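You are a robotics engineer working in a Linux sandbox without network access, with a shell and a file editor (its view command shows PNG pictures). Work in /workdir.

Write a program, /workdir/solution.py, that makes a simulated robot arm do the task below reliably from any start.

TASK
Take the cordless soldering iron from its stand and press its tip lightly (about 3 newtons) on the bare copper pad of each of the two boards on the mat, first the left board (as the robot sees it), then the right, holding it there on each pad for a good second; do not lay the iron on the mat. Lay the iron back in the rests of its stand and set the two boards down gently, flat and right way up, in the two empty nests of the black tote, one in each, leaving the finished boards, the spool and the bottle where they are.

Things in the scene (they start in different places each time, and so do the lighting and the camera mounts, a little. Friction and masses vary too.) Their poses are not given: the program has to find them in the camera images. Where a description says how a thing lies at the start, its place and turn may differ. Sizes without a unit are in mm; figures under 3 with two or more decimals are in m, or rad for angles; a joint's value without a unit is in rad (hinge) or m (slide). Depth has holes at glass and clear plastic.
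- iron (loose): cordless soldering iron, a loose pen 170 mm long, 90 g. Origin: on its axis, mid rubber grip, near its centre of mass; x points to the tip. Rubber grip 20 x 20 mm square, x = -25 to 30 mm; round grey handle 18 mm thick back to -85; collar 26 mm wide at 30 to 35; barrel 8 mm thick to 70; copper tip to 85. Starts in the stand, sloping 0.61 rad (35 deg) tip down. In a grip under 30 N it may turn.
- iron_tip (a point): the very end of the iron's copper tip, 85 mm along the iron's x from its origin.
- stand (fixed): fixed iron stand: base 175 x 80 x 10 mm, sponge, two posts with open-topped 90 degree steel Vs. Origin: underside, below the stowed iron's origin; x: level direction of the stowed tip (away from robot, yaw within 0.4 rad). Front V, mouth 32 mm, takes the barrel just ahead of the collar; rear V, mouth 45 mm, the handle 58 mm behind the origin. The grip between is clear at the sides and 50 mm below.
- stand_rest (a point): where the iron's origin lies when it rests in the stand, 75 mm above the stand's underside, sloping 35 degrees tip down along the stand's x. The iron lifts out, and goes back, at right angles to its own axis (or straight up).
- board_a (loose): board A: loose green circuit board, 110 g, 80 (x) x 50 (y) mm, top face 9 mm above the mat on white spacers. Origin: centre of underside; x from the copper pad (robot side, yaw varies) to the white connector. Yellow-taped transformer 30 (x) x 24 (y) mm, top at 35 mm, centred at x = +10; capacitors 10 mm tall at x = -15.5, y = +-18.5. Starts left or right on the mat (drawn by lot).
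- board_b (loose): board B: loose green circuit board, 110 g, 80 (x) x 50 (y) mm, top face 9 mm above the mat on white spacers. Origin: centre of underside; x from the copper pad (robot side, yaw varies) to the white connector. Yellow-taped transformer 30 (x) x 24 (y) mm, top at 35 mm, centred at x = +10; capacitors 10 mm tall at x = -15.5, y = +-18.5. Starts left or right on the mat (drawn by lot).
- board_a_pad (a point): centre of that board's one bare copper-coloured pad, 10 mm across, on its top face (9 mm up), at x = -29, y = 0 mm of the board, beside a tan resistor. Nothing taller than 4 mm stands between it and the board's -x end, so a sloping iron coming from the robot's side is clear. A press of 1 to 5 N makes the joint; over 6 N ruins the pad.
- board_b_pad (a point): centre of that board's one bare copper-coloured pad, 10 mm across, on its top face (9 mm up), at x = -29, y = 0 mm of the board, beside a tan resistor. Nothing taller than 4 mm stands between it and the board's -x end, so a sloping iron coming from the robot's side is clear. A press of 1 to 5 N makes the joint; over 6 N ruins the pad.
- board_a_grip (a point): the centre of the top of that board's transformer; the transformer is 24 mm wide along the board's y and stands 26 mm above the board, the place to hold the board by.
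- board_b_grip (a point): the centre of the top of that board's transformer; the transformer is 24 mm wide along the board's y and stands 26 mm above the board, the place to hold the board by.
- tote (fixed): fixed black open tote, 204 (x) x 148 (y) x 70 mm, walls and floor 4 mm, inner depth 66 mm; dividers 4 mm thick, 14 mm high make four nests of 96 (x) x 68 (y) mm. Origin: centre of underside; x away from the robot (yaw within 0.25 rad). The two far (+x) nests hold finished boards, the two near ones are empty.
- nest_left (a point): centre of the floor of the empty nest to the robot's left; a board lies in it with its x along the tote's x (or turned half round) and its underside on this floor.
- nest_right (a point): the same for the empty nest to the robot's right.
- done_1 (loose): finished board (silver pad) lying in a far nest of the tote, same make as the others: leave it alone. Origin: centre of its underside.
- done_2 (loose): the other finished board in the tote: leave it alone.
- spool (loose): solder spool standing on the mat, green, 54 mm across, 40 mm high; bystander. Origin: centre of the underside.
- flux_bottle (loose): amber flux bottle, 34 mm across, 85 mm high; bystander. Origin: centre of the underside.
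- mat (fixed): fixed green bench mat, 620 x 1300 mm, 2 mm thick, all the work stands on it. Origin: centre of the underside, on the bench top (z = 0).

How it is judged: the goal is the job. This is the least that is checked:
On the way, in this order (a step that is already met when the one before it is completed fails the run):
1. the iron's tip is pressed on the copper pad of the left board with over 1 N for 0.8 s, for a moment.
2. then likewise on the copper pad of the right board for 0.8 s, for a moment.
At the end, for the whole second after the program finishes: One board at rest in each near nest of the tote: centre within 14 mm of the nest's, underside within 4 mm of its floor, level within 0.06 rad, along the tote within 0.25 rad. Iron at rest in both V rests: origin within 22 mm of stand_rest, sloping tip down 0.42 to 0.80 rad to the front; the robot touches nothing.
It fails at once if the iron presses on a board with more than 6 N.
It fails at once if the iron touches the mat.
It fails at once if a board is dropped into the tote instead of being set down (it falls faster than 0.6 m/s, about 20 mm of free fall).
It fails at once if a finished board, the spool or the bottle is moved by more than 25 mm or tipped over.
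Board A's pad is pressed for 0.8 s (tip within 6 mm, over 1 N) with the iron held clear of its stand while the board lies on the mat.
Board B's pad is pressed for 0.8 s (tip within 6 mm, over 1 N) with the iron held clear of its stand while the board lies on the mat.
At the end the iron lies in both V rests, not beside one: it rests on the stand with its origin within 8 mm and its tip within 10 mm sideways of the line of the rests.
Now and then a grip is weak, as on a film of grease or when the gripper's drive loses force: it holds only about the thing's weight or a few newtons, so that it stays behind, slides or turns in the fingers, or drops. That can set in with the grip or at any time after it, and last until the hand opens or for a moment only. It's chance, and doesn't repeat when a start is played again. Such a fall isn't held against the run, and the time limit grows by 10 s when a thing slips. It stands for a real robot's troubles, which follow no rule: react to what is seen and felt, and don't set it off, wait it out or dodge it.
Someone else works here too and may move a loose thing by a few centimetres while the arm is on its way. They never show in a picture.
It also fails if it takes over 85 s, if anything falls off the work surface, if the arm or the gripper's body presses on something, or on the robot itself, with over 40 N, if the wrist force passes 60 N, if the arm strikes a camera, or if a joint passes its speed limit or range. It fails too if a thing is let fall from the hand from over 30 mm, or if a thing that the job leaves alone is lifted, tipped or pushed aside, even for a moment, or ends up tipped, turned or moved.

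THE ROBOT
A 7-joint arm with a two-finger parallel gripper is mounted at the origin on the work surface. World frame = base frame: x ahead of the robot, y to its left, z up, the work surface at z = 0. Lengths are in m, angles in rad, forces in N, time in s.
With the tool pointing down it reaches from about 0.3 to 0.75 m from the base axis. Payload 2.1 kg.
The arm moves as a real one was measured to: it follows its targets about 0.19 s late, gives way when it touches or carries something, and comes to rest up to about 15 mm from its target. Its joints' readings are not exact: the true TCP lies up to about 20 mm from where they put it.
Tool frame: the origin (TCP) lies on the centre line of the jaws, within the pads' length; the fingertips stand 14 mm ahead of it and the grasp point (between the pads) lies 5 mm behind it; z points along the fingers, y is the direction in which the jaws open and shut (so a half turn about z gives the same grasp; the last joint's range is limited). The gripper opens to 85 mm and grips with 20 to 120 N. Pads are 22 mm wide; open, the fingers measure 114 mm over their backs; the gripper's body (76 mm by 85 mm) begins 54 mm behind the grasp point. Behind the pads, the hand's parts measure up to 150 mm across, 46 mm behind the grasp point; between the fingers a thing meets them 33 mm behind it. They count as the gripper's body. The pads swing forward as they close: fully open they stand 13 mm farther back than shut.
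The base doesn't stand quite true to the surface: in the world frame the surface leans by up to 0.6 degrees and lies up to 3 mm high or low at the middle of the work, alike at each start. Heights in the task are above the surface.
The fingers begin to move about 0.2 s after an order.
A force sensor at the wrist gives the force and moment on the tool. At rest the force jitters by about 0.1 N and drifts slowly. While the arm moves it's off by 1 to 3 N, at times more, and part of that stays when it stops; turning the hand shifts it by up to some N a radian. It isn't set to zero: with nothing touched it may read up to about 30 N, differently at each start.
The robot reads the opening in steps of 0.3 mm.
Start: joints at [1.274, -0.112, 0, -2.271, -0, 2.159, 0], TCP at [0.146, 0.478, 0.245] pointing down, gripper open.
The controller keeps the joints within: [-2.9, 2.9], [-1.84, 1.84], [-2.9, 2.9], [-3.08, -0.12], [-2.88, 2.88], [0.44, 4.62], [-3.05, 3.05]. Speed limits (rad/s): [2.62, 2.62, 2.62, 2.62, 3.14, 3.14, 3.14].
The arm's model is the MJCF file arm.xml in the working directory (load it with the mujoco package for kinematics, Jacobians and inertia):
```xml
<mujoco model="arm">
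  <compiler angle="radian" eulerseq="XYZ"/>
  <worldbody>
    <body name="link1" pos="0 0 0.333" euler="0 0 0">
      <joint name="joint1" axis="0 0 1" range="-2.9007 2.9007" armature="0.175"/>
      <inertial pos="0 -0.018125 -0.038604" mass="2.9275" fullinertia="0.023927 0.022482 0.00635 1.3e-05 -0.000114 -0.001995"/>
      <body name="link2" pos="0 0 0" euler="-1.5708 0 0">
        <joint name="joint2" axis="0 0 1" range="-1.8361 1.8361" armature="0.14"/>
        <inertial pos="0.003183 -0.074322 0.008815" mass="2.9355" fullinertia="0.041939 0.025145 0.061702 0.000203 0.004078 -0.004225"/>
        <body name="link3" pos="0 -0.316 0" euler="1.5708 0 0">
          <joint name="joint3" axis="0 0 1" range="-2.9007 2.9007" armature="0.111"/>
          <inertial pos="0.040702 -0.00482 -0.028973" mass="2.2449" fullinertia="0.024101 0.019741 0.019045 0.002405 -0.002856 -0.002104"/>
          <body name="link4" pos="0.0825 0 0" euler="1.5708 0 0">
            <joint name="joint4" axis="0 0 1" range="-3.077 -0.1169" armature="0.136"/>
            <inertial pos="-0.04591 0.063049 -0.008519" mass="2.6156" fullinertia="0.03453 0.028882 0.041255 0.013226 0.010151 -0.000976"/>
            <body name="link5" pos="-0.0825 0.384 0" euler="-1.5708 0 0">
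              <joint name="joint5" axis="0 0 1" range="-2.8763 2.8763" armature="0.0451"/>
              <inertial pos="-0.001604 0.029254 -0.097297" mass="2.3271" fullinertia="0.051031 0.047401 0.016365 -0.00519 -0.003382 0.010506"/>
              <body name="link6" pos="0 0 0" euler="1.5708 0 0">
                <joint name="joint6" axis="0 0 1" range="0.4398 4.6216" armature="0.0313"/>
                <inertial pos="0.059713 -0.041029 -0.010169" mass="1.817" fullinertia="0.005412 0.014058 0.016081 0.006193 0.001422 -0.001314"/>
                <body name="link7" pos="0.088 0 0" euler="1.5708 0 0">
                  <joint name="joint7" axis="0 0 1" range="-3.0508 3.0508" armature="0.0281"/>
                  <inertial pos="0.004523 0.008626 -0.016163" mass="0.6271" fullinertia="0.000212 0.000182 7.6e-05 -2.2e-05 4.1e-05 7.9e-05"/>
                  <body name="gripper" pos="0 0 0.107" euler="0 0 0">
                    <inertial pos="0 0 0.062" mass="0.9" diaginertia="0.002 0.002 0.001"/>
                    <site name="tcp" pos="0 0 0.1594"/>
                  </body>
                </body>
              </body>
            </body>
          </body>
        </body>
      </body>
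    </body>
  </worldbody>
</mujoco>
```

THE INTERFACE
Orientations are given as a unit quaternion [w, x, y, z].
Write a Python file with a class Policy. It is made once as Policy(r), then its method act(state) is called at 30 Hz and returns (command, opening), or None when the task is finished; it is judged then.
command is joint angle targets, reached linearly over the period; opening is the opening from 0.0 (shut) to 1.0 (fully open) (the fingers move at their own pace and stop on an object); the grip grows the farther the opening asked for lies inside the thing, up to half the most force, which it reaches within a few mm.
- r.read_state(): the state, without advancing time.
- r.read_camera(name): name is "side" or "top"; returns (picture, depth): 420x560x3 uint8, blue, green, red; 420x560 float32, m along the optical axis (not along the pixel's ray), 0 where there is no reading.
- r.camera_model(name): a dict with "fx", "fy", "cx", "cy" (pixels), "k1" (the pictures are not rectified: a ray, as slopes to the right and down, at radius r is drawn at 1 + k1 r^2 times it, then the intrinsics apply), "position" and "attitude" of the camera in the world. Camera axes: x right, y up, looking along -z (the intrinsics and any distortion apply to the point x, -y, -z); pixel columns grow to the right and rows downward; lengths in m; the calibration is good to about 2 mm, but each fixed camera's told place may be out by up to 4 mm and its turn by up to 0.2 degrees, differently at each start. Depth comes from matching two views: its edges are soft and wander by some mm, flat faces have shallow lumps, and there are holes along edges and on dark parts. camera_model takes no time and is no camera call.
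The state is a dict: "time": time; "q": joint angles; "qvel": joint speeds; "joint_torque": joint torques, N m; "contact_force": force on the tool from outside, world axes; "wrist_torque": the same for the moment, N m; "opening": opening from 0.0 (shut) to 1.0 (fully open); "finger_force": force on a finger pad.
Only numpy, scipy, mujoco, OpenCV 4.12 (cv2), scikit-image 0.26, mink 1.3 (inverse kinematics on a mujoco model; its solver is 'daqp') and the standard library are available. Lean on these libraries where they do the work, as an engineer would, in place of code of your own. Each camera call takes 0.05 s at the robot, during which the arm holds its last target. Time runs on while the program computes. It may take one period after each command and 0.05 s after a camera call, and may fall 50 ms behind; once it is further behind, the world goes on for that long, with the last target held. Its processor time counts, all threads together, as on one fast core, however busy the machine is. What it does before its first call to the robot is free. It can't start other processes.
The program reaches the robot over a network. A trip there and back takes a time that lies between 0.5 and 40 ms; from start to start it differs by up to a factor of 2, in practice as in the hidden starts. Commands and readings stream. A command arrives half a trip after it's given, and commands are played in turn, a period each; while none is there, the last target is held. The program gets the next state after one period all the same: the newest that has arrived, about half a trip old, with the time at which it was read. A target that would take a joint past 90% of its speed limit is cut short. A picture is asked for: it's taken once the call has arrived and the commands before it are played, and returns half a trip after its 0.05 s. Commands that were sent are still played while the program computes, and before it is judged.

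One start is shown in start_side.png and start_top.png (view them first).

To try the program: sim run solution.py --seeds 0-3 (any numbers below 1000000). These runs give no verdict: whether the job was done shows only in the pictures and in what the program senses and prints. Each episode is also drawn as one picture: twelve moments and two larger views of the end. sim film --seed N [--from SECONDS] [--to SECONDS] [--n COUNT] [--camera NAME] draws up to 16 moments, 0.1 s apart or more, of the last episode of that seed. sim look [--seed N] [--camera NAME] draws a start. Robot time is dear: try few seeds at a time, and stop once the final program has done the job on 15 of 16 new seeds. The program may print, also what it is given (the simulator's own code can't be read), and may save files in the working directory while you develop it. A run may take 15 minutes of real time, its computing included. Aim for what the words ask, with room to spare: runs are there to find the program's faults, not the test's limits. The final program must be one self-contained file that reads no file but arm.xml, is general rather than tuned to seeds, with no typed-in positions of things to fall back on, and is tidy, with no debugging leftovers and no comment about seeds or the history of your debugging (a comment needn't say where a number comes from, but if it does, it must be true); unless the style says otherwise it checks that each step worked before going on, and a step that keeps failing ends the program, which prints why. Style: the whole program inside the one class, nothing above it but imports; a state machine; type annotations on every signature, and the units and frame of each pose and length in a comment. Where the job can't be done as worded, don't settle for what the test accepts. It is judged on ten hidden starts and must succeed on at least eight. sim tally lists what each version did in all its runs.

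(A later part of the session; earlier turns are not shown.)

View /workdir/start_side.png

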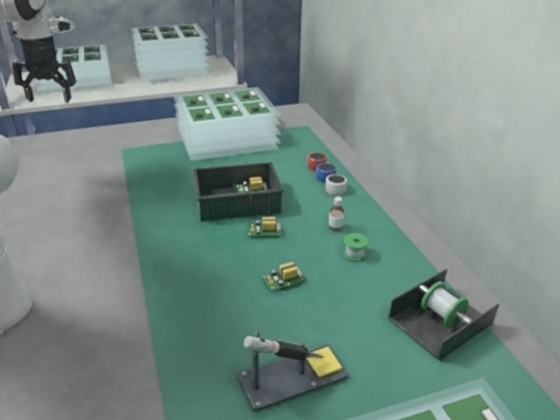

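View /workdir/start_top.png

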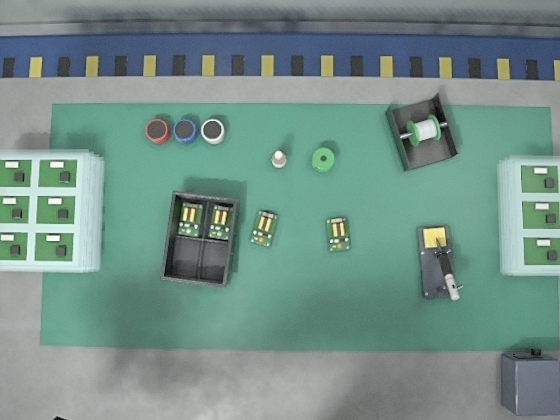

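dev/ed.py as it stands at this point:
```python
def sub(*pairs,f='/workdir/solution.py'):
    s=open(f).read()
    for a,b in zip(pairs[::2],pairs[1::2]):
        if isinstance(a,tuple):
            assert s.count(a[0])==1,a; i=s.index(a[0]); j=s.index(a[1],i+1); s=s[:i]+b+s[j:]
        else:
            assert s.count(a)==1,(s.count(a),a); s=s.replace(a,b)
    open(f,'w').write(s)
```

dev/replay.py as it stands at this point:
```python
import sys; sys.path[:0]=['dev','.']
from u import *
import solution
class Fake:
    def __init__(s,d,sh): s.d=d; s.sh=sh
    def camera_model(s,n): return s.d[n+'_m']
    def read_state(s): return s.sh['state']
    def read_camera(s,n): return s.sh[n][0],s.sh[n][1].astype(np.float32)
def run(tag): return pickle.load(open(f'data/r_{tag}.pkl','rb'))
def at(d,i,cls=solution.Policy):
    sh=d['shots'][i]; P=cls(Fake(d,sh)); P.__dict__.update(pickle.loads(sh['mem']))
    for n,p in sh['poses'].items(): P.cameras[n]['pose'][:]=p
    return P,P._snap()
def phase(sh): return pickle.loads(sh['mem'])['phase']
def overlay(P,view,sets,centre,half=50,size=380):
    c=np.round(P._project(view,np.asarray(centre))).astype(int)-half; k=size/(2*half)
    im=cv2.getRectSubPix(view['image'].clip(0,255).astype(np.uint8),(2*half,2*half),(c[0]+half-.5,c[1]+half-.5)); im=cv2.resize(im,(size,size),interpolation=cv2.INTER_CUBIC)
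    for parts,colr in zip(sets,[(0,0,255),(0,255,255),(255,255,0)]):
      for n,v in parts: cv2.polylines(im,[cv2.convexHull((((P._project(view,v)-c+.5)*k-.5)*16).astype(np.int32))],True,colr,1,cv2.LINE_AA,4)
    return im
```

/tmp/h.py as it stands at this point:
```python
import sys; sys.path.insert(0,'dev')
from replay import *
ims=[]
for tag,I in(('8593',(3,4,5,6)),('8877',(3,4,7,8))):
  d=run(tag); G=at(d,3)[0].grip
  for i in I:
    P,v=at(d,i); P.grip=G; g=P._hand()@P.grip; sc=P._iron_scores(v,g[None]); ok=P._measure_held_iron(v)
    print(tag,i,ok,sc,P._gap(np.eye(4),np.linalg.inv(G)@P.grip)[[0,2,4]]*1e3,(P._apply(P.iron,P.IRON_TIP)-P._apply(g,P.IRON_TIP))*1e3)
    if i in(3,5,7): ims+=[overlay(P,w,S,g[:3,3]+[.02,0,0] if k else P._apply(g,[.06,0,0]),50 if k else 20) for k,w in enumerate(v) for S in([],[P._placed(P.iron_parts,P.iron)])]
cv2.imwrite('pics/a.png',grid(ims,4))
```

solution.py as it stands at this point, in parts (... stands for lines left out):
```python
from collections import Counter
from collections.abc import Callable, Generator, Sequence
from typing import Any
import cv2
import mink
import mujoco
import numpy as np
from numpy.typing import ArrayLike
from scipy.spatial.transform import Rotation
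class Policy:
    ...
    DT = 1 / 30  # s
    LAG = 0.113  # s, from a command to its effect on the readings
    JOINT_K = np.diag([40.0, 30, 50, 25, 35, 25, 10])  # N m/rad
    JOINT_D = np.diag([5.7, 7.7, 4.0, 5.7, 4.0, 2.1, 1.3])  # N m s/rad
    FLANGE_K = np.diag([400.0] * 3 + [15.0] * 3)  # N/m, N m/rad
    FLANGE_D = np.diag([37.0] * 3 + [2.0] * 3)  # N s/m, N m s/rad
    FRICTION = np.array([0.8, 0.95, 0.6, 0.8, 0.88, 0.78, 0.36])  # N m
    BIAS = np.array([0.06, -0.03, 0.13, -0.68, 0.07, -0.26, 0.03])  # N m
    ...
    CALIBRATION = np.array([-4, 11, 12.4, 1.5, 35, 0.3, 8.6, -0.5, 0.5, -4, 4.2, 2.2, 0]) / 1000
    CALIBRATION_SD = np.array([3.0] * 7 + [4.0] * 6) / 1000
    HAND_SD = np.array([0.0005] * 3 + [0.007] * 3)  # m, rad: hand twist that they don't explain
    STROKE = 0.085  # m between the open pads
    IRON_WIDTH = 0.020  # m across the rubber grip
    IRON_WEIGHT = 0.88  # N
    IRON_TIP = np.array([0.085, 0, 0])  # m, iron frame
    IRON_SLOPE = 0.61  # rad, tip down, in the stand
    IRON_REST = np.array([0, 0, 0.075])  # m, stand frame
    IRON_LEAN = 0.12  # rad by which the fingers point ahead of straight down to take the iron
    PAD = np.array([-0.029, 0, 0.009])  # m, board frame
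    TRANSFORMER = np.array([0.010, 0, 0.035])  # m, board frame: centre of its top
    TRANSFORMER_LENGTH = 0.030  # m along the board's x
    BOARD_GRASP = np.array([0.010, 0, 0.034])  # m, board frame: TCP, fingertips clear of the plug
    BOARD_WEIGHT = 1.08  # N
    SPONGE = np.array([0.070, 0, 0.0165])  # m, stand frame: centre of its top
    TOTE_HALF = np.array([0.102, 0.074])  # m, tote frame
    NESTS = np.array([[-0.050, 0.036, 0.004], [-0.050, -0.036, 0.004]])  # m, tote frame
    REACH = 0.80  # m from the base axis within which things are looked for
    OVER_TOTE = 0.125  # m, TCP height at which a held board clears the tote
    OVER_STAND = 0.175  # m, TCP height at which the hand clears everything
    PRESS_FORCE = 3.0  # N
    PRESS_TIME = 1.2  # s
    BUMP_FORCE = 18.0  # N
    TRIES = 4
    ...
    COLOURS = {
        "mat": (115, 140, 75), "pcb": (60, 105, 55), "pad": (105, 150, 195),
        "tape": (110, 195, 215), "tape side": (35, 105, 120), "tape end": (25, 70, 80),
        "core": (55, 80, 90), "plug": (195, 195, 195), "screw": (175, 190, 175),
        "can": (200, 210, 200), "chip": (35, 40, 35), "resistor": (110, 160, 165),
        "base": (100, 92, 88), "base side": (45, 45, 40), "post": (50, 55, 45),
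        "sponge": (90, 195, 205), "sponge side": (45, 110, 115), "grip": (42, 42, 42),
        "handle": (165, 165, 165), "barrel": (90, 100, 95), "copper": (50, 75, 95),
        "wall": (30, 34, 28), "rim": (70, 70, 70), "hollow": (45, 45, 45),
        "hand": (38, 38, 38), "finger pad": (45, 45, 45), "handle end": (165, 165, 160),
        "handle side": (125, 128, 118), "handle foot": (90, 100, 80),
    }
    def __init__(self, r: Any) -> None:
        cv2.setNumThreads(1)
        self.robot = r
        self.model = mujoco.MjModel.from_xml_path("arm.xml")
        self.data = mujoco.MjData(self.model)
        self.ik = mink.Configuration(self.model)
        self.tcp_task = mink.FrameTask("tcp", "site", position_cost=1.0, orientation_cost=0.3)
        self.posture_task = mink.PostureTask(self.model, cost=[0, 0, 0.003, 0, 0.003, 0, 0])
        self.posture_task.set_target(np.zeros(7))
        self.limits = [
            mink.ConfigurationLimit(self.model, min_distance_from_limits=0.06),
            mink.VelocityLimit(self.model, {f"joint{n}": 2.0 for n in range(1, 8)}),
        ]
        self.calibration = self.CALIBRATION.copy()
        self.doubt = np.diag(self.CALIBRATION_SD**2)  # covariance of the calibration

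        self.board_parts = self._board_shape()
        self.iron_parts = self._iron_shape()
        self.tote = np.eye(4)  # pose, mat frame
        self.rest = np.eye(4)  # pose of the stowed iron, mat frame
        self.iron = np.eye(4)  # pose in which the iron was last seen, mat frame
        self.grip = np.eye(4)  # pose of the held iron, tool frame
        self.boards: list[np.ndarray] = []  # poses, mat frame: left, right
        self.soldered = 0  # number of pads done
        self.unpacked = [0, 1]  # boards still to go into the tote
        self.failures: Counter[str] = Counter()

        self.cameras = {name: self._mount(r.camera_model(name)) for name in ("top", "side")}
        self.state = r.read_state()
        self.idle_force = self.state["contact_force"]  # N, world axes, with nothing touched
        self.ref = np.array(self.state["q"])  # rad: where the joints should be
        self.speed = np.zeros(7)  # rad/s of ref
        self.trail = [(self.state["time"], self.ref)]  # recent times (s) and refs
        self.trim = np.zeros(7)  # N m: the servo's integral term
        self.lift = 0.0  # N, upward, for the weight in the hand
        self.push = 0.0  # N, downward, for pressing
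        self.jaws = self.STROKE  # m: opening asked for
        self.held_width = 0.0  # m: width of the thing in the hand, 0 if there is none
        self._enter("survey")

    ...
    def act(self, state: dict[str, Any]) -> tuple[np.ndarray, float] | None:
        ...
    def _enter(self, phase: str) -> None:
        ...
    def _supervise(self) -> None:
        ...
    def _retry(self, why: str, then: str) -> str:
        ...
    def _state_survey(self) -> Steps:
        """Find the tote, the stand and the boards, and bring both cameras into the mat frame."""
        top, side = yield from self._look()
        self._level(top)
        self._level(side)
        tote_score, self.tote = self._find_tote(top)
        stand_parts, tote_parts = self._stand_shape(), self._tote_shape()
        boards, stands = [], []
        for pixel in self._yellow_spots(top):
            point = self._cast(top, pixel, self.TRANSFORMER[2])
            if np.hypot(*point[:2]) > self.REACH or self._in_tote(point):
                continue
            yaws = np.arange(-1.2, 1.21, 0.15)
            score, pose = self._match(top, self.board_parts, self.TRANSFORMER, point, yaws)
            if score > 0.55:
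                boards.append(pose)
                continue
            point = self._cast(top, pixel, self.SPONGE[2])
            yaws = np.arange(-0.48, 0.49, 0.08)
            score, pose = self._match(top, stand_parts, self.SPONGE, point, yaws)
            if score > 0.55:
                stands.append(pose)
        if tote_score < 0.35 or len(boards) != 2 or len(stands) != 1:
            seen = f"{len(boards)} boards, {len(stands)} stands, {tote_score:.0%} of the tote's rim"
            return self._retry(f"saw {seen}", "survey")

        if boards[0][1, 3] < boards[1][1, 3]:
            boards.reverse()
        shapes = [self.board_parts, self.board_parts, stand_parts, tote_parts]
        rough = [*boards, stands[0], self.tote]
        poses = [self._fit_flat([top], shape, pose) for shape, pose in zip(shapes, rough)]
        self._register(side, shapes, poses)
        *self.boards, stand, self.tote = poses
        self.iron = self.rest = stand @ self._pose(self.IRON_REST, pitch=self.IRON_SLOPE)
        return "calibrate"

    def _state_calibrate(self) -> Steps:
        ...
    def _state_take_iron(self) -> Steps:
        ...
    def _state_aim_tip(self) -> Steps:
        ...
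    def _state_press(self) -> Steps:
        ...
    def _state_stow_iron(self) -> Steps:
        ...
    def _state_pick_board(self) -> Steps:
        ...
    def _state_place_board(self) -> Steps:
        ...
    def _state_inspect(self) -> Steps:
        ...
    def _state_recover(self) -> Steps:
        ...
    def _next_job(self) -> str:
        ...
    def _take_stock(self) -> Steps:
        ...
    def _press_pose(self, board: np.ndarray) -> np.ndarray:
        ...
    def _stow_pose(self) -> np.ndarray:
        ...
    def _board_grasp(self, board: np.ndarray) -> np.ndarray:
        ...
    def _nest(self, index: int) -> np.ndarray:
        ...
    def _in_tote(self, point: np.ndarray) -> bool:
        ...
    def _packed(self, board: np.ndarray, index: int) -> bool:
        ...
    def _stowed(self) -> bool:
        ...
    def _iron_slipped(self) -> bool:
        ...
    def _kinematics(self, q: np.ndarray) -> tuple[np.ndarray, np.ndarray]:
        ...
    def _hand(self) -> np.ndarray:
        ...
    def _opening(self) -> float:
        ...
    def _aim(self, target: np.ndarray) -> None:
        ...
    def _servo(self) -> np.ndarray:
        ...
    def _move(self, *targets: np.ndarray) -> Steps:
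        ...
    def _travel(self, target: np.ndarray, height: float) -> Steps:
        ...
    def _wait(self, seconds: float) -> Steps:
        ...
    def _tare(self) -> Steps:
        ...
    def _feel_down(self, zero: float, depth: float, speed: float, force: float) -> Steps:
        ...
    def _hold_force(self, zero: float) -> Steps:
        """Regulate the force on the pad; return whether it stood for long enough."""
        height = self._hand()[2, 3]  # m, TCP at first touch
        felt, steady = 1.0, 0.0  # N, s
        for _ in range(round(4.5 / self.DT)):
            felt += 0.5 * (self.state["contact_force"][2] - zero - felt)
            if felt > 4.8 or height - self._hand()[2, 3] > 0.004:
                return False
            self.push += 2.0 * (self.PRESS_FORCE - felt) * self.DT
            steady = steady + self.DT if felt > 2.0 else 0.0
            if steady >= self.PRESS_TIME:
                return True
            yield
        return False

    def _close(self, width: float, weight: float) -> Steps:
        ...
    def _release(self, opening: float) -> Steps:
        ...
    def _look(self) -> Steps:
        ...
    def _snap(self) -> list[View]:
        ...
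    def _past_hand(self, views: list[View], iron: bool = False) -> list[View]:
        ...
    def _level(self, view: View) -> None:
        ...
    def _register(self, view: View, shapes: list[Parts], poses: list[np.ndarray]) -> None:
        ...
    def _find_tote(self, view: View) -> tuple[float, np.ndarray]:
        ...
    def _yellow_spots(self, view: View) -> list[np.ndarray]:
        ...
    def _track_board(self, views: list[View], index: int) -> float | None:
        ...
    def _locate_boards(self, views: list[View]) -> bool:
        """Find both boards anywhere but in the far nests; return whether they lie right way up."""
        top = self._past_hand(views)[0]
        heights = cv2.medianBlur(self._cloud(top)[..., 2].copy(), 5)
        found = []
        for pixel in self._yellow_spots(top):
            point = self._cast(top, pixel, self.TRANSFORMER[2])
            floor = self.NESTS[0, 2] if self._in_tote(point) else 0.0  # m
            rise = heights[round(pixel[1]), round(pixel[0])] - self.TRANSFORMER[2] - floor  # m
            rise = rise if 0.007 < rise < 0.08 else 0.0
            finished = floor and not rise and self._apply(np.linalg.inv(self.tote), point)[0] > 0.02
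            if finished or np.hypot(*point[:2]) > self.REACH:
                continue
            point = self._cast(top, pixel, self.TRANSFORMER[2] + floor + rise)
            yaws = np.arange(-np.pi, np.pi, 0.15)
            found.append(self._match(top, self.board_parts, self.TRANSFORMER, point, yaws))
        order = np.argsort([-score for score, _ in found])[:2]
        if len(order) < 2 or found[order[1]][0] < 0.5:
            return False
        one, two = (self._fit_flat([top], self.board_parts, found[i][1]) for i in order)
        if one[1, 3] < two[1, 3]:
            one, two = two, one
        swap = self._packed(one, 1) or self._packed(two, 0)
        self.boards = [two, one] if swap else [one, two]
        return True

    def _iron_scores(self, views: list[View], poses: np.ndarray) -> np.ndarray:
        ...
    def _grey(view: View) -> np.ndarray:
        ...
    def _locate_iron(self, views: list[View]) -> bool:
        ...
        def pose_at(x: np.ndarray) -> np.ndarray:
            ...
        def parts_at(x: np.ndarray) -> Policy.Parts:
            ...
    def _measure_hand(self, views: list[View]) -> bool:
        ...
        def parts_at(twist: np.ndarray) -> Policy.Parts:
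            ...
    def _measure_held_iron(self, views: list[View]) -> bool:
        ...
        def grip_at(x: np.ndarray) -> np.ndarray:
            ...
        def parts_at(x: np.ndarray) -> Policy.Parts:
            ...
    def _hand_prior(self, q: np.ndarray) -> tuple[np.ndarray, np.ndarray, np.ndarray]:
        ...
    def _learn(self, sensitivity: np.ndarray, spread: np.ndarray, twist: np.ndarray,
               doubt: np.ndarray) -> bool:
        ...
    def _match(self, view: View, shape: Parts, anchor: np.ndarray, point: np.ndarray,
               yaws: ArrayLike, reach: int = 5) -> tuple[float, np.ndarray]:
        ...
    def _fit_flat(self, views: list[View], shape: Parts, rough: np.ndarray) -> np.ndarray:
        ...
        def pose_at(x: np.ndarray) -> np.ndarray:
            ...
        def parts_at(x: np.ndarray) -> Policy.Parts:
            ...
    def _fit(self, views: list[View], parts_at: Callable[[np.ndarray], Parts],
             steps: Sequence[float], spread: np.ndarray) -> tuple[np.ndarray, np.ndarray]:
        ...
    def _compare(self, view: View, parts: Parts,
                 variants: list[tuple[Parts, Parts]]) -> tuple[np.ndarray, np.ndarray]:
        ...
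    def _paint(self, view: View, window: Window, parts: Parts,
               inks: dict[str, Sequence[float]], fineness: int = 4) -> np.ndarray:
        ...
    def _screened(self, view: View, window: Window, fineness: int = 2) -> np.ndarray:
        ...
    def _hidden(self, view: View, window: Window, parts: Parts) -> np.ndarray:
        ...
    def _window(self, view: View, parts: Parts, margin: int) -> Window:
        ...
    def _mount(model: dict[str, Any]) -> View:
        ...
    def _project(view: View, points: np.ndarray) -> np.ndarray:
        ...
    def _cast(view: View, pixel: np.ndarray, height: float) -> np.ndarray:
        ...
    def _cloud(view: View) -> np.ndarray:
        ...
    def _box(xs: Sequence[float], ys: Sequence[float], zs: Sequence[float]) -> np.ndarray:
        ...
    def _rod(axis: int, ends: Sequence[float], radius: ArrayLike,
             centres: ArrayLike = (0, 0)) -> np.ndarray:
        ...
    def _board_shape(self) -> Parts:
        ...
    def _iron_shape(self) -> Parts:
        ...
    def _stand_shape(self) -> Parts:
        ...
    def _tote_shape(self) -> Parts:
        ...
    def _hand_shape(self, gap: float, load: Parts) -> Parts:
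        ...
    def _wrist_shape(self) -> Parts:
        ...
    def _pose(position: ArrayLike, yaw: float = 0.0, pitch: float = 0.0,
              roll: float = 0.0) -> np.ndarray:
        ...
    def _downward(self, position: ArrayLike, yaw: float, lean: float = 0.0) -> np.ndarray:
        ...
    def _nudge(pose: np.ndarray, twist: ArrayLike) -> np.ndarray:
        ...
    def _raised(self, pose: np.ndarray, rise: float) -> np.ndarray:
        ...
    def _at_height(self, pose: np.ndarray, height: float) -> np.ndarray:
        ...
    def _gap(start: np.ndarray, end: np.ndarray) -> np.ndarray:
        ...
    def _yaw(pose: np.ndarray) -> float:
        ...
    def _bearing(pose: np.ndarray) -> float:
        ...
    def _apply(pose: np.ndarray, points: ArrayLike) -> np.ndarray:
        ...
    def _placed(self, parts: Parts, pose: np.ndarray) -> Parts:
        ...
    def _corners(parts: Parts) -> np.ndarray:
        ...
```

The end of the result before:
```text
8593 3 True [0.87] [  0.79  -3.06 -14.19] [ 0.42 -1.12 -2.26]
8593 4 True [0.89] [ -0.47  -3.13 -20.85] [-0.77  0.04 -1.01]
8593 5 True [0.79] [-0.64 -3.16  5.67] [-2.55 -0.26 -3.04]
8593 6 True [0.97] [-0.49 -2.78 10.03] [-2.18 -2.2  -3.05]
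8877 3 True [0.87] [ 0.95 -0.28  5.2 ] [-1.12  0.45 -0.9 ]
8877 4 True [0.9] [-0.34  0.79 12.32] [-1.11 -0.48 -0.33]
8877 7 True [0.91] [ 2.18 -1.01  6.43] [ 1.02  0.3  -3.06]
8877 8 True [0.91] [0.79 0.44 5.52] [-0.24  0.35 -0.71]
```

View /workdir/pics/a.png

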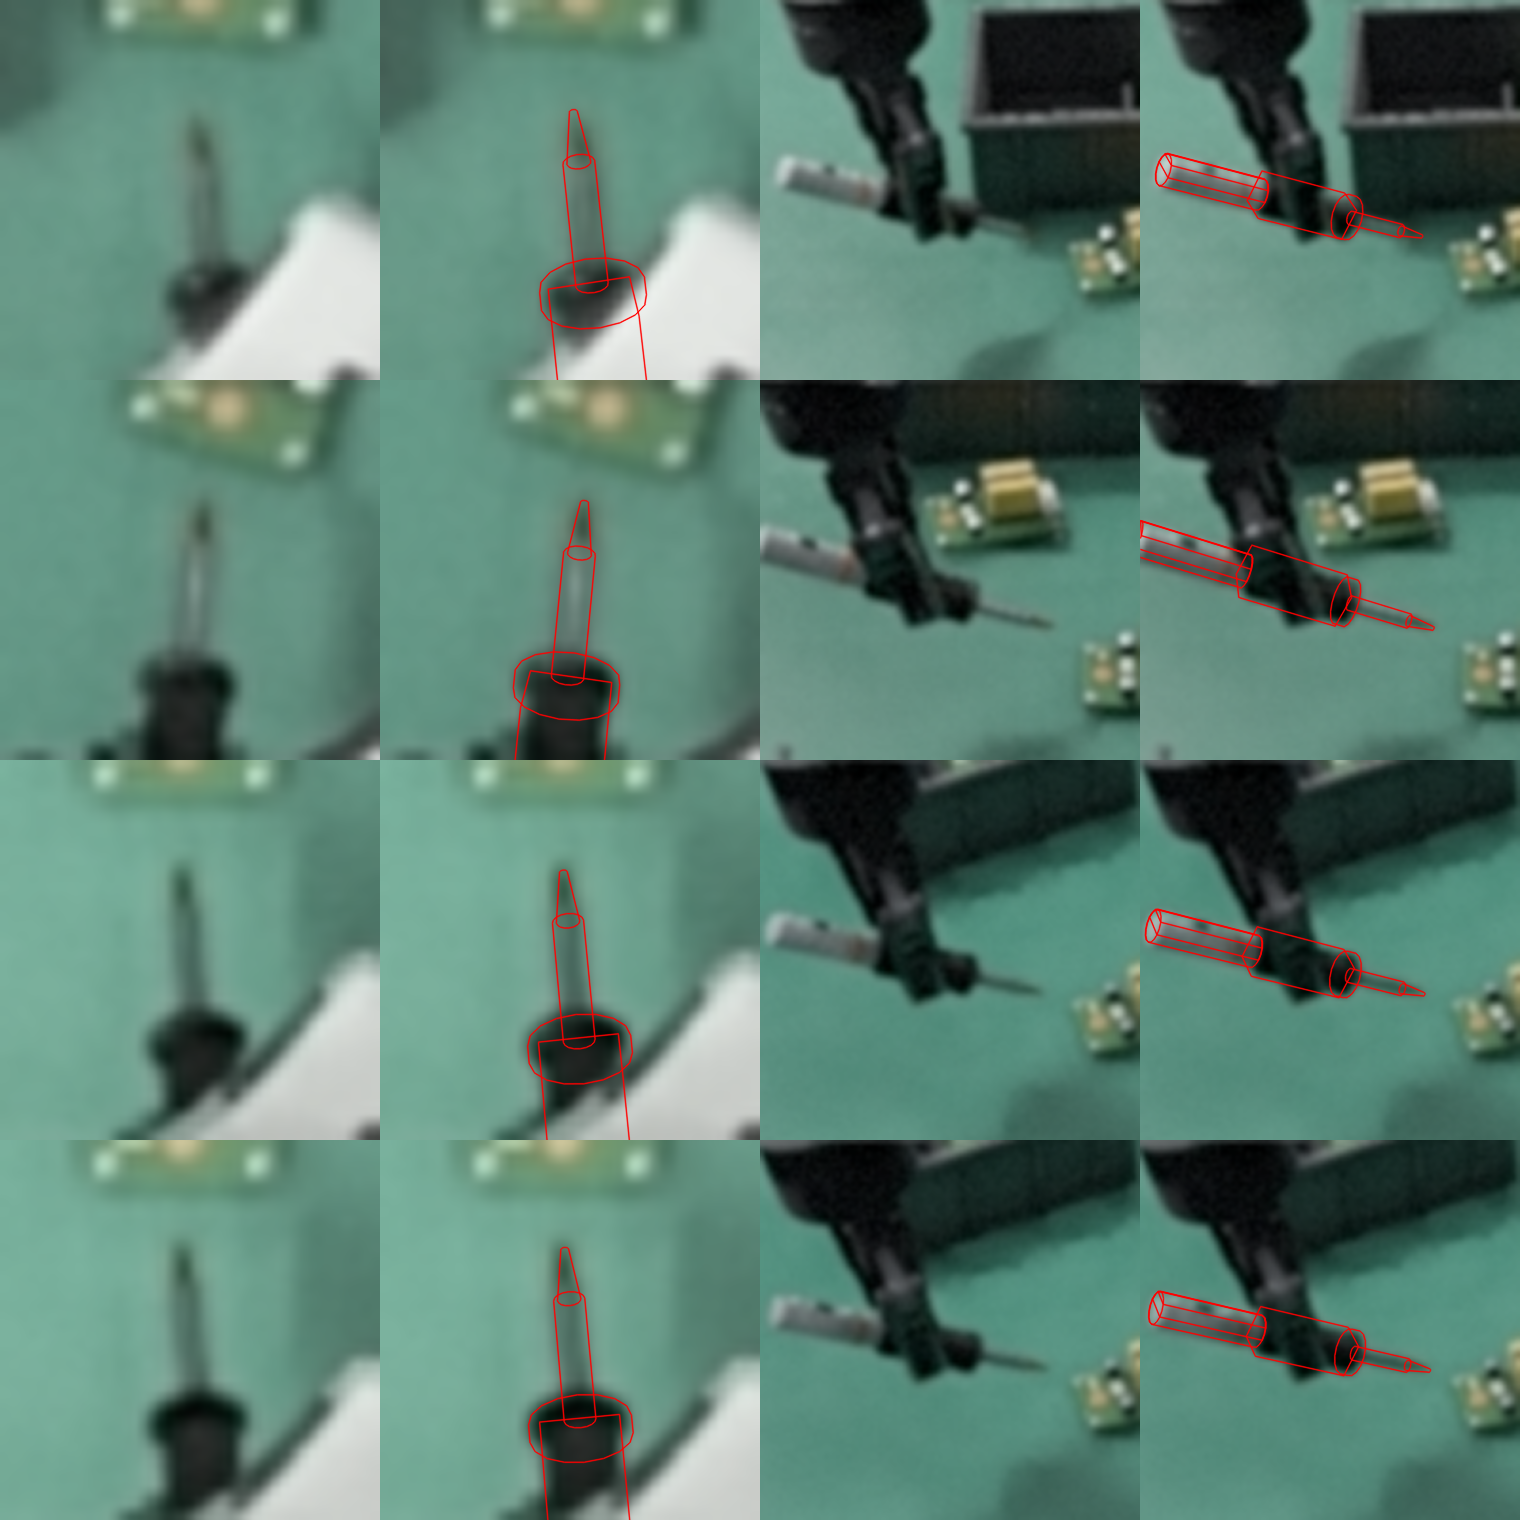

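```bash
cd /workdir; python - <<'E'
import sys; sys.path.insert(0,'dev')
from ed import sub
sub("self.push += 2.0 * (self.PRESS_FORCE - felt) * self.DT","self.push += min(3.5 * (self.PRESS_FORCE - felt), 6.0) * self.DT",
"if felt > 2.0 else","if felt > 2.3 else",
"height - self._hand()[2, 3] > 0.004","height - self._hand()[2, 3] > 0.005",
'''        self.rest = np.eye(4)  # pose''','''        self.stand = np.eye(4)  # pose, mat frame
        self.rest = np.eye(4)  # pose''',
'''        *self.boards, stand, self.tote = poses
        self.iron = self.rest = stand @''','''        *self.boards, self.stand, self.tote = poses
        self.iron = self.rest = self.stand @''',
'''            if finished or np.hypot(*point[:2]) > self.REACH:''','''            sponge = np.linalg.norm(point - self._apply(self.stand, self.SPONGE)) < 0.035
            if finished or sponge or np.hypot(*point[:2]) > self.REACH:''')
sub("tote rest","tote stand rest",f='dev/dbg.py')
E
rm data/r_*; time sim run dev/dbg.py --seeds 1-4
```

```text
seed 1: ran (52.8 s, 2.04 s of it while the program computed)
  peaks (forces smoothed over 0.04 s; joint_speed as a share of its limit): {'wrist_N': 4.96, 'joint_speed': 0.76}
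  printed:
      3.9 calibrate hand [-4.8  6.3  0.7 -3.1 -1.  11.1] chi 4.3 True
      5.8 take_iron hand [ 2.4  0.2  0.4  0.4 -2.2 -7.9] chi 10.2 True
      5.8 take_iron ironscore 0.97
      7.1 close 19.1 58.5 [ 0.4 -1.   0.5]
      10.4 aim_tip hand [-0.8  0.7  0.   2.3  2.4  0. ] chi 1.5 True
      10.4    held True (0.91, 0.88) dgrip [-0.   0.3 -8.1] dtip [-0.5 -0.   0.8]
      10.4    board 0 [0.83, 0.8, 0.29, 0.68, 0.67] [-0.3 -0.  -7.5]
      13.2 press felt True 6.0
      15.9 press hand [-0.6 -0.3 -0.4 -0.5  6.9  2.8] chi 1.6 True
      15.9    held True (0.8, 0.8) dgrip [-0.4 -0.3  3.8] dtip [-0.2  0.  -0.5]
      15.9    board 0 [0.83, 0.81, 0.72, 0.71] [-0.  -0.  -1.4]
      MISS [-1.6 -0.5 -0.9] ok=True max 3.0 last-s mean 2.8 t>1N 1.8
      18.0 aim_tip hand [ 0.1  0.  -0.1  1.5 -1.1  0.2] chi 0.1 True
      18.0    held True (0.79, 0.79) dgrip [ 0.5  0.4 -6.2] dtip [ 0.2 -0.   0.8]
      18.0    board 1 [0.82, 0.76, 0.76, 0.74, 0.36] [-0.   0.  -1.2]
      21.0 press felt True 6.9
      23.4 press hand [-0.   0.2  0.   0.8 -1.9 -1.8] chi 0.2 True
      23.4    held True (0.72, 0.7) dgrip [ 0.   0.9 -8.4] dtip [-0.4 -0.   1.4]
      23.4    board 1 [0.84, 0.79, 0.79, 0.78] [ 0. -0.  1.]
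      MISS [-0.1  0.2 -2.3] ok=True max 3.1 last-s mean 2.9 t>1N 1.6
      25.8 stow_iron hand [ 0.4  0.1  0.2  2.9  3.3 -1.9] chi 1.0 True
      25.8    held True (0.94, 0.65) dgrip [-1.  -2.8 12.8] dtip [-0.2  0.  -3.6]
      27.8 stow_iron felt True 6.0
      29.6 stow_iron ironscore 0.96
      iron vs rest True [-0.7 -1.4  1.4 -0.2 19.4 17.7]
      32.7    board 0 [-1.0, 0.69, 0.67] [-1.5 -0.2 -0.8]
      34.2 close 28.3 61.9 [-1.   0.5  2.2]
      38.2 place_board felt True 13.4
      41.8    board 1 [-1.0, 0.71, 0.7, 0.25] [-0.1  0.   1.2]
      43.4 close 28.3 62.8 [-1.   0.9  2.9]
      47.7 place_board felt True 14.0
      51.1 inspect ironscore 0.94
      iron vs rest True [ 0.7 -0.5 -0.1 -0.  11.   2.8]
      boards True [0.67, 0.59] [ 2.6  0.2 -0.  -4.8] [ 3.2 -1.6 -0.   1.6]
    both pads pressed, the iron stowed, both boards packed
    survey@0.0 calibrate@0.4 take_iron@3.9 aim_tip@8.2 press@10.4 aim_tip@15.9 press@18.0 stow_iron@23.4 pick_board@29.6 place_board@34.2 pick_board@39.6 place_board@43.4 inspect@49.1 done@51.1
    tag 8877
seed 2: ran (3.56 s, 0.93 s of it while the program computed)
  peaks (forces smoothed over 0.04 s; joint_speed as a share of its limit): {'wrist_N': 0.05, 'joint_speed': 0.0}
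  printed:
    0.3 s, survey (0 soldered, 0 packed): saw 3 boards, 0 stands, 57% of the tote's rim; retrying
    0.9 s, survey (0 soldered, 0 packed): saw 3 boards, 0 stands, 64% of the tote's rim; retrying
    1.4 s, survey (0 soldered, 0 packed): saw 3 boards, 0 stands, 63% of the tote's rim; retrying
    2.0 s, survey (0 soldered, 0 packed): saw 3 boards, 0 stands, 72% of the tote's rim; giving up
    survey@0.0 survey@0.3 survey@0.9 survey@1.4 failed@2.0
    tag 5719
seed 3: ran (62.83 s, 2.63 s of it while the program computed)
  peaks (forces smoothed over 0.04 s; joint_speed as a share of its limit): {'wrist_N': 5.21, 'joint_speed': 0.77}; upsets: ['board_a was moved 25 mm at 2.2 s']
  printed:
      3.7 calibrate hand [-2.4 -1.5  0.2 -1.7  1.7  2.6] chi 0.6 True
      5.5 take_iron hand [ 1.4 -0.   0.3  4.  -2.1 -0.5] chi 3.7 True
      5.5 take_iron ironscore 0.83
      6.9 close 19.1 58.5 [-0.1  0.4  0.9]
      10.2 aim_tip hand [-0.1 -0.7  1.  -2.1 10.3  3.8] chi 2.9 True
      10.2    held True (0.89, 0.85) dgrip [-0.  -0.7 35.9] dtip [ 1.9  0.  -3.1]
      10.2    board 0 [0.25, 0.81, 0.39, 0.64] [-12.6  21.4  -1.1]
      11.9 press felt True 1.3
      14.4 press hand [ 0.6 -0.1  0.2 -1.1  5.  -1.5] chi 1.1 True
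      14.4    held True (0.86, 0.82) dgrip [-1.1  0.1  9.6] dtip [-0.5  0.  -0.6]
      14.4    board 0 [0.83, 0.82, 0.67, 0.66] [0.  0.  0.1]
      MISS [-0.5 -1.1  5. ] ok=True max 3.1 last-s mean 2.8 t>1N 1.7
      16.5 aim_tip hand [-0.1 -0.6  0.3 -0.3  5.  -9.5] chi 2.6 True
      16.5    held True (0.82, 0.66) dgrip [  0.4   1.5 -48.5] dtip [-2.3 -0.   4.6]
      16.5    board 1 [0.81, 0.78, 0.72, 0.71] [ 0.1 -0.1  1.1]
      19.2 press felt True 5.2
      21.6 press hand [-0.2  0.   0.2  0.5  1.6 -4.1] chi 0.4 True
      21.6    held True (0.48, 0.48) dgrip [-0.6  0.5 -9.5] dtip [-1.1 -0.   1.1]
      21.6    board 1 [0.81, 0.79, 0.73, 0.72] [ 0.1 -0.  -0.1]
      MISS [-1.4  0.  -0.7] ok=True max 3.1 last-s mean 2.9 t>1N 1.7
      24.2 stow_iron hand [ 0.4 -0.2  0.1  2.6 -3.1 -0.4] chi 0.8 True
      24.2    held True (0.94, 0.62) dgrip [-0.3 -3.5 52.7] dtip [ 2.6  0.  -6.9]
      26.3 stow_iron felt True 4.7
      28.1 stow_iron ironscore 0.76
      iron vs rest True [-2.7 -1.2  0.2 -0.1 17.6 11.2]
      30.7    board 0 [-1.0, 0.65, 0.65] [0.5 0.6 8.6]
      32.2 close 29.6 10.7 [ 0.  -0.4 -0. ]
    32.6 s, place_board (2 soldered, 0 packed): the load fell out of the hand; retrying
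      35.4 recover ironscore 0.86
      iron vs rest True [-1.9 -0.3 -0.2  0.   7.4 -5.2]
      boards True [0.78, 0.8] [  63.1 -168.2   -4.   372.4] [   5.7 -239.1   -4.  -280.3]
      37.8    board 0 [-1.0, 0.63, 0.65] [0.7 1.3 5. ]
      39.4 close 28.3 61.9 [ 0.  -0.4  1.9]
      43.0 place_board felt True 13.0
      46.3    board 1 [-1.0, 0.71, 0.71] [ 0.3 -0.3  1.1]
    47.4 s, pick_board (2 soldered, 1 packed): the hand ran into something; retrying
      50.0 recover ironscore 0.85
      iron vs rest True [-1.8 -0.3 -0.2  0.   7.5 -5.1]
      boards True [0.68, 0.81] [ 0.1 -1.6 -0.   0.1] [   7.4 -239.1   -4.  -279.7]
      52.3    board 1 [-1.0, 0.71, 0.71] [ 0.3 -0.3 -1.1]
      53.8 close 28.3 61.7 [ 0.3 -0.3  1.3]
      57.8 place_board felt True 13.3
      61.1 inspect ironscore 0.95
      iron vs rest True [-1.9 -0.3 -0.3  0.   7.5 -5.1]
      boards True [0.68, 0.66] [ 0.1 -1.6 -0.  -0.4] [ 0.9 -1.1 -0.   4.5]
    both pads pressed, the iron stowed, both boards packed
    survey@0.0 calibrate@0.3 take_iron@3.7 aim_tip@8.0 press@10.2 aim_tip@14.4 press@16.5 stow_iron@21.6 pick_board@28.1 place_board@32.2 recover@32.6 pick_board@35.4 place_board@39.4 pick_board@44.4 recover@47.4 pick_board@50.0 place_board@53.8 inspect@59.2 done@61.1
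    tag 8380
seed 4: ran (51.62 s, 2.23 s of it while the program computed)
  peaks (forces smoothed over 0.04 s; joint_speed as a share of its limit): {'wrist_N': 4.74, 'joint_speed': 0.64}
  printed:
    0.4 s, survey (0 soldered, 0 packed): saw 3 boards, 0 stands, 72% of the tote's rim; retrying
      4.5 calibrate hand [-5.9 -0.5  0.2  1.9  0.8 -6.7] chi 2.0 True
      6.1 take_iron hand [ 1.1 -0.1  0.3 -1.6  5.2 -0. ] chi 2.7 True
      6.1 take_iron ironscore 0.93
      7.4 close 19.1 58.5 [-0.4  0.9  0.8]
      10.7 aim_tip hand [ 0.4  0.2  1.  -2.7  6.3  3.4] chi 1.8 True
      10.7    held True (0.91, 0.88) dgrip [ 0.3  1.  -5.5] dtip [-0.  -0.   1.3]
      10.7    board 0 [0.84, 0.84, 0.8, 0.8] [ 0.2 -0.  -3.7]
      13.3 press felt True 5.5
      16.1 press hand [-0.3 -0.   0.1 -2.4  2.8  5.2] chi 0.7 True
      16.1    held True (0.92, 0.92) dgrip [-0.4 -0.   5.2] dtip [-0.1  0.  -0.4]
      16.1    board 0 [0.83, 0.82, 0.78, 0.78] [ 0.  -0.   0.6]
      MISS [-0.9  0.   0.2] ok=True max 3.0 last-s mean 2.8 t>1N 1.8
      18.1 aim_tip hand [ 0.  -0.1 -0.   0.7  0.8  1.2] chi 0.1 True
      18.1    held True (0.98, 0.95) dgrip [ 0.4  0.3 -4.6] dtip [ 0.1 -0.   0.6]
      18.1    board 1 [0.83, 0.83, 0.78, 0.76] [ 0.3  0.1 -6.3]
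      21.0 press felt True 6.4
      23.4 press hand [-0.3  0.2 -0.3 -0.8 -0.1  4.3] chi 0.6 True
      23.4    held True (0.94, 0.93) dgrip [-0.4  0.8 -5.7] dtip [-0.7 -0.   1.2]
      23.4    board 1 [0.84, 0.83, 0.77, 0.76] [ 0.   0.  -1.2]
      MISS [-0.8  0.4 -1.9] ok=True max 3.2 last-s mean 2.9 t>1N 1.5
      25.8 stow_iron hand [ 0.4 -0.3  0.4  1.6  2.2  0.5] chi 1.1 True
      25.8    held True (0.88, 0.74) dgrip [-0.1 -1.2  8.1] dtip [ 0.3  0.  -1.7]
      27.9 stow_iron felt True 6.4
      29.7 stow_iron ironscore 0.92
      iron vs rest True [-0.6 -0.9  0.8 -0.1 10.5 12.7]
      32.6    board 0 [-1.0, 0.72, 0.7] [ -0.2   0.5 -14. ]
      34.1 close 28.3 62.0 [0.5 0.3 2.1]
      38.0 place_board felt True 13.6
      41.2    board 1 [-1.0, 0.72, 0.71] [-0.4  0.2 -8. ]
      42.7 close 28.3 62.8 [0.9 0.5 1.9]
      46.6 place_board felt True 12.0
      49.9 inspect ironscore 0.88
      iron vs rest True [ 0.5  0.1  0.1 -0.  10.2  6.7]
      boards True [0.62, 0.72] [ 0.2 -0.8 -0.  10.4] [ 0.6 -0.6 -0.  30.1]
    both pads pressed, the iron stowed, both boards packed
    survey@0.0 survey@0.4 calibrate@1.1 take_iron@4.5 aim_tip@8.5 press@10.7 aim_tip@16.1 press@18.1 stow_iron@23.4 pick_board@29.7 place_board@34.1 pick_board@39.3 place_board@42.7 inspect@47.9 done@49.9
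    tag 5452
seed 1 drawn, picture: /workdir/pics/film_22_1.png
seed 2 drawn, picture: /workdir/pics/film_22_2.png
seed 3 drawn, picture: /workdir/pics/film_22_3.png
seed 4 drawn, picture: /workdir/pics/film_22_4.png
4 run

real	1m8.403s
user	0m0.026s
sys	0m0.000s
```

```bash
cd /workdir; cat > /tmp/h.py <<'E'
import sys; sys.path.insert(0,'dev')
from replay import *
ims=[]
for tag,I in(('8380',(3,4,6,7)),):
  d=run(tag); G=at(d,3)[0].grip
  for i in I:
    P,v=at(d,i); P.grip=G; g=P._hand()@P.grip; sc=P._iron_scores(v,g[None]); ok=P._measure_held_iron(v)
    print(tag,i,ok,sc,P._gap(np.eye(4),np.linalg.inv(G)@P.grip)[[0,2,4]]*1e3,(P._apply(P.iron,P.IRON_TIP)-P._apply(g,P.IRON_TIP))*1e3)
    ims+=[overlay(P,w,S,g[:3,3]+[.01,0,0] if k else P._apply(g,[.06,0,0]),46 if k else 20) for k,w in enumerate(v) for S in([],[P._placed(P.iron_parts[:5],P.iron)])]
cv2.imwrite('pics/a.png',grid(ims,4)); o=[]
for a,b in((31.3,33.3),(46.5,48.5)):
  L=[l for l in d['log'] if a<l['time']<b]; F=col(L,'contact_force')
  o.append(plot(col(L,'time'),[('F',(F-F[0])),('ff',col(L,'finger_force')),('op',(col(L,'opening')*85)),('z',col(L,'p')[:,2])],W=750))
cv2.imwrite('pics/b.png',np.hstack(o))
E
python /tmp/h.py
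```

View /workdir/pics/a.png

View /workdir/pics/b.png

```text
8380 3 True [0.85] [ -0.53   0.52 -35.9 ] [ 0.84 -0.4   3.56]
8380 4 True [0.86] [ -1.09  -0.39 -40.3 ] [ 1.18 -0.05  3.02]
8380 6 True [0.47] [-0.17 -1.54 11.19] [-1.9  -0.03 -1.93]
8380 7 True [0.57] [-2.42 -1.68  5.76] [-2.55 -0.77 -0.26]
```

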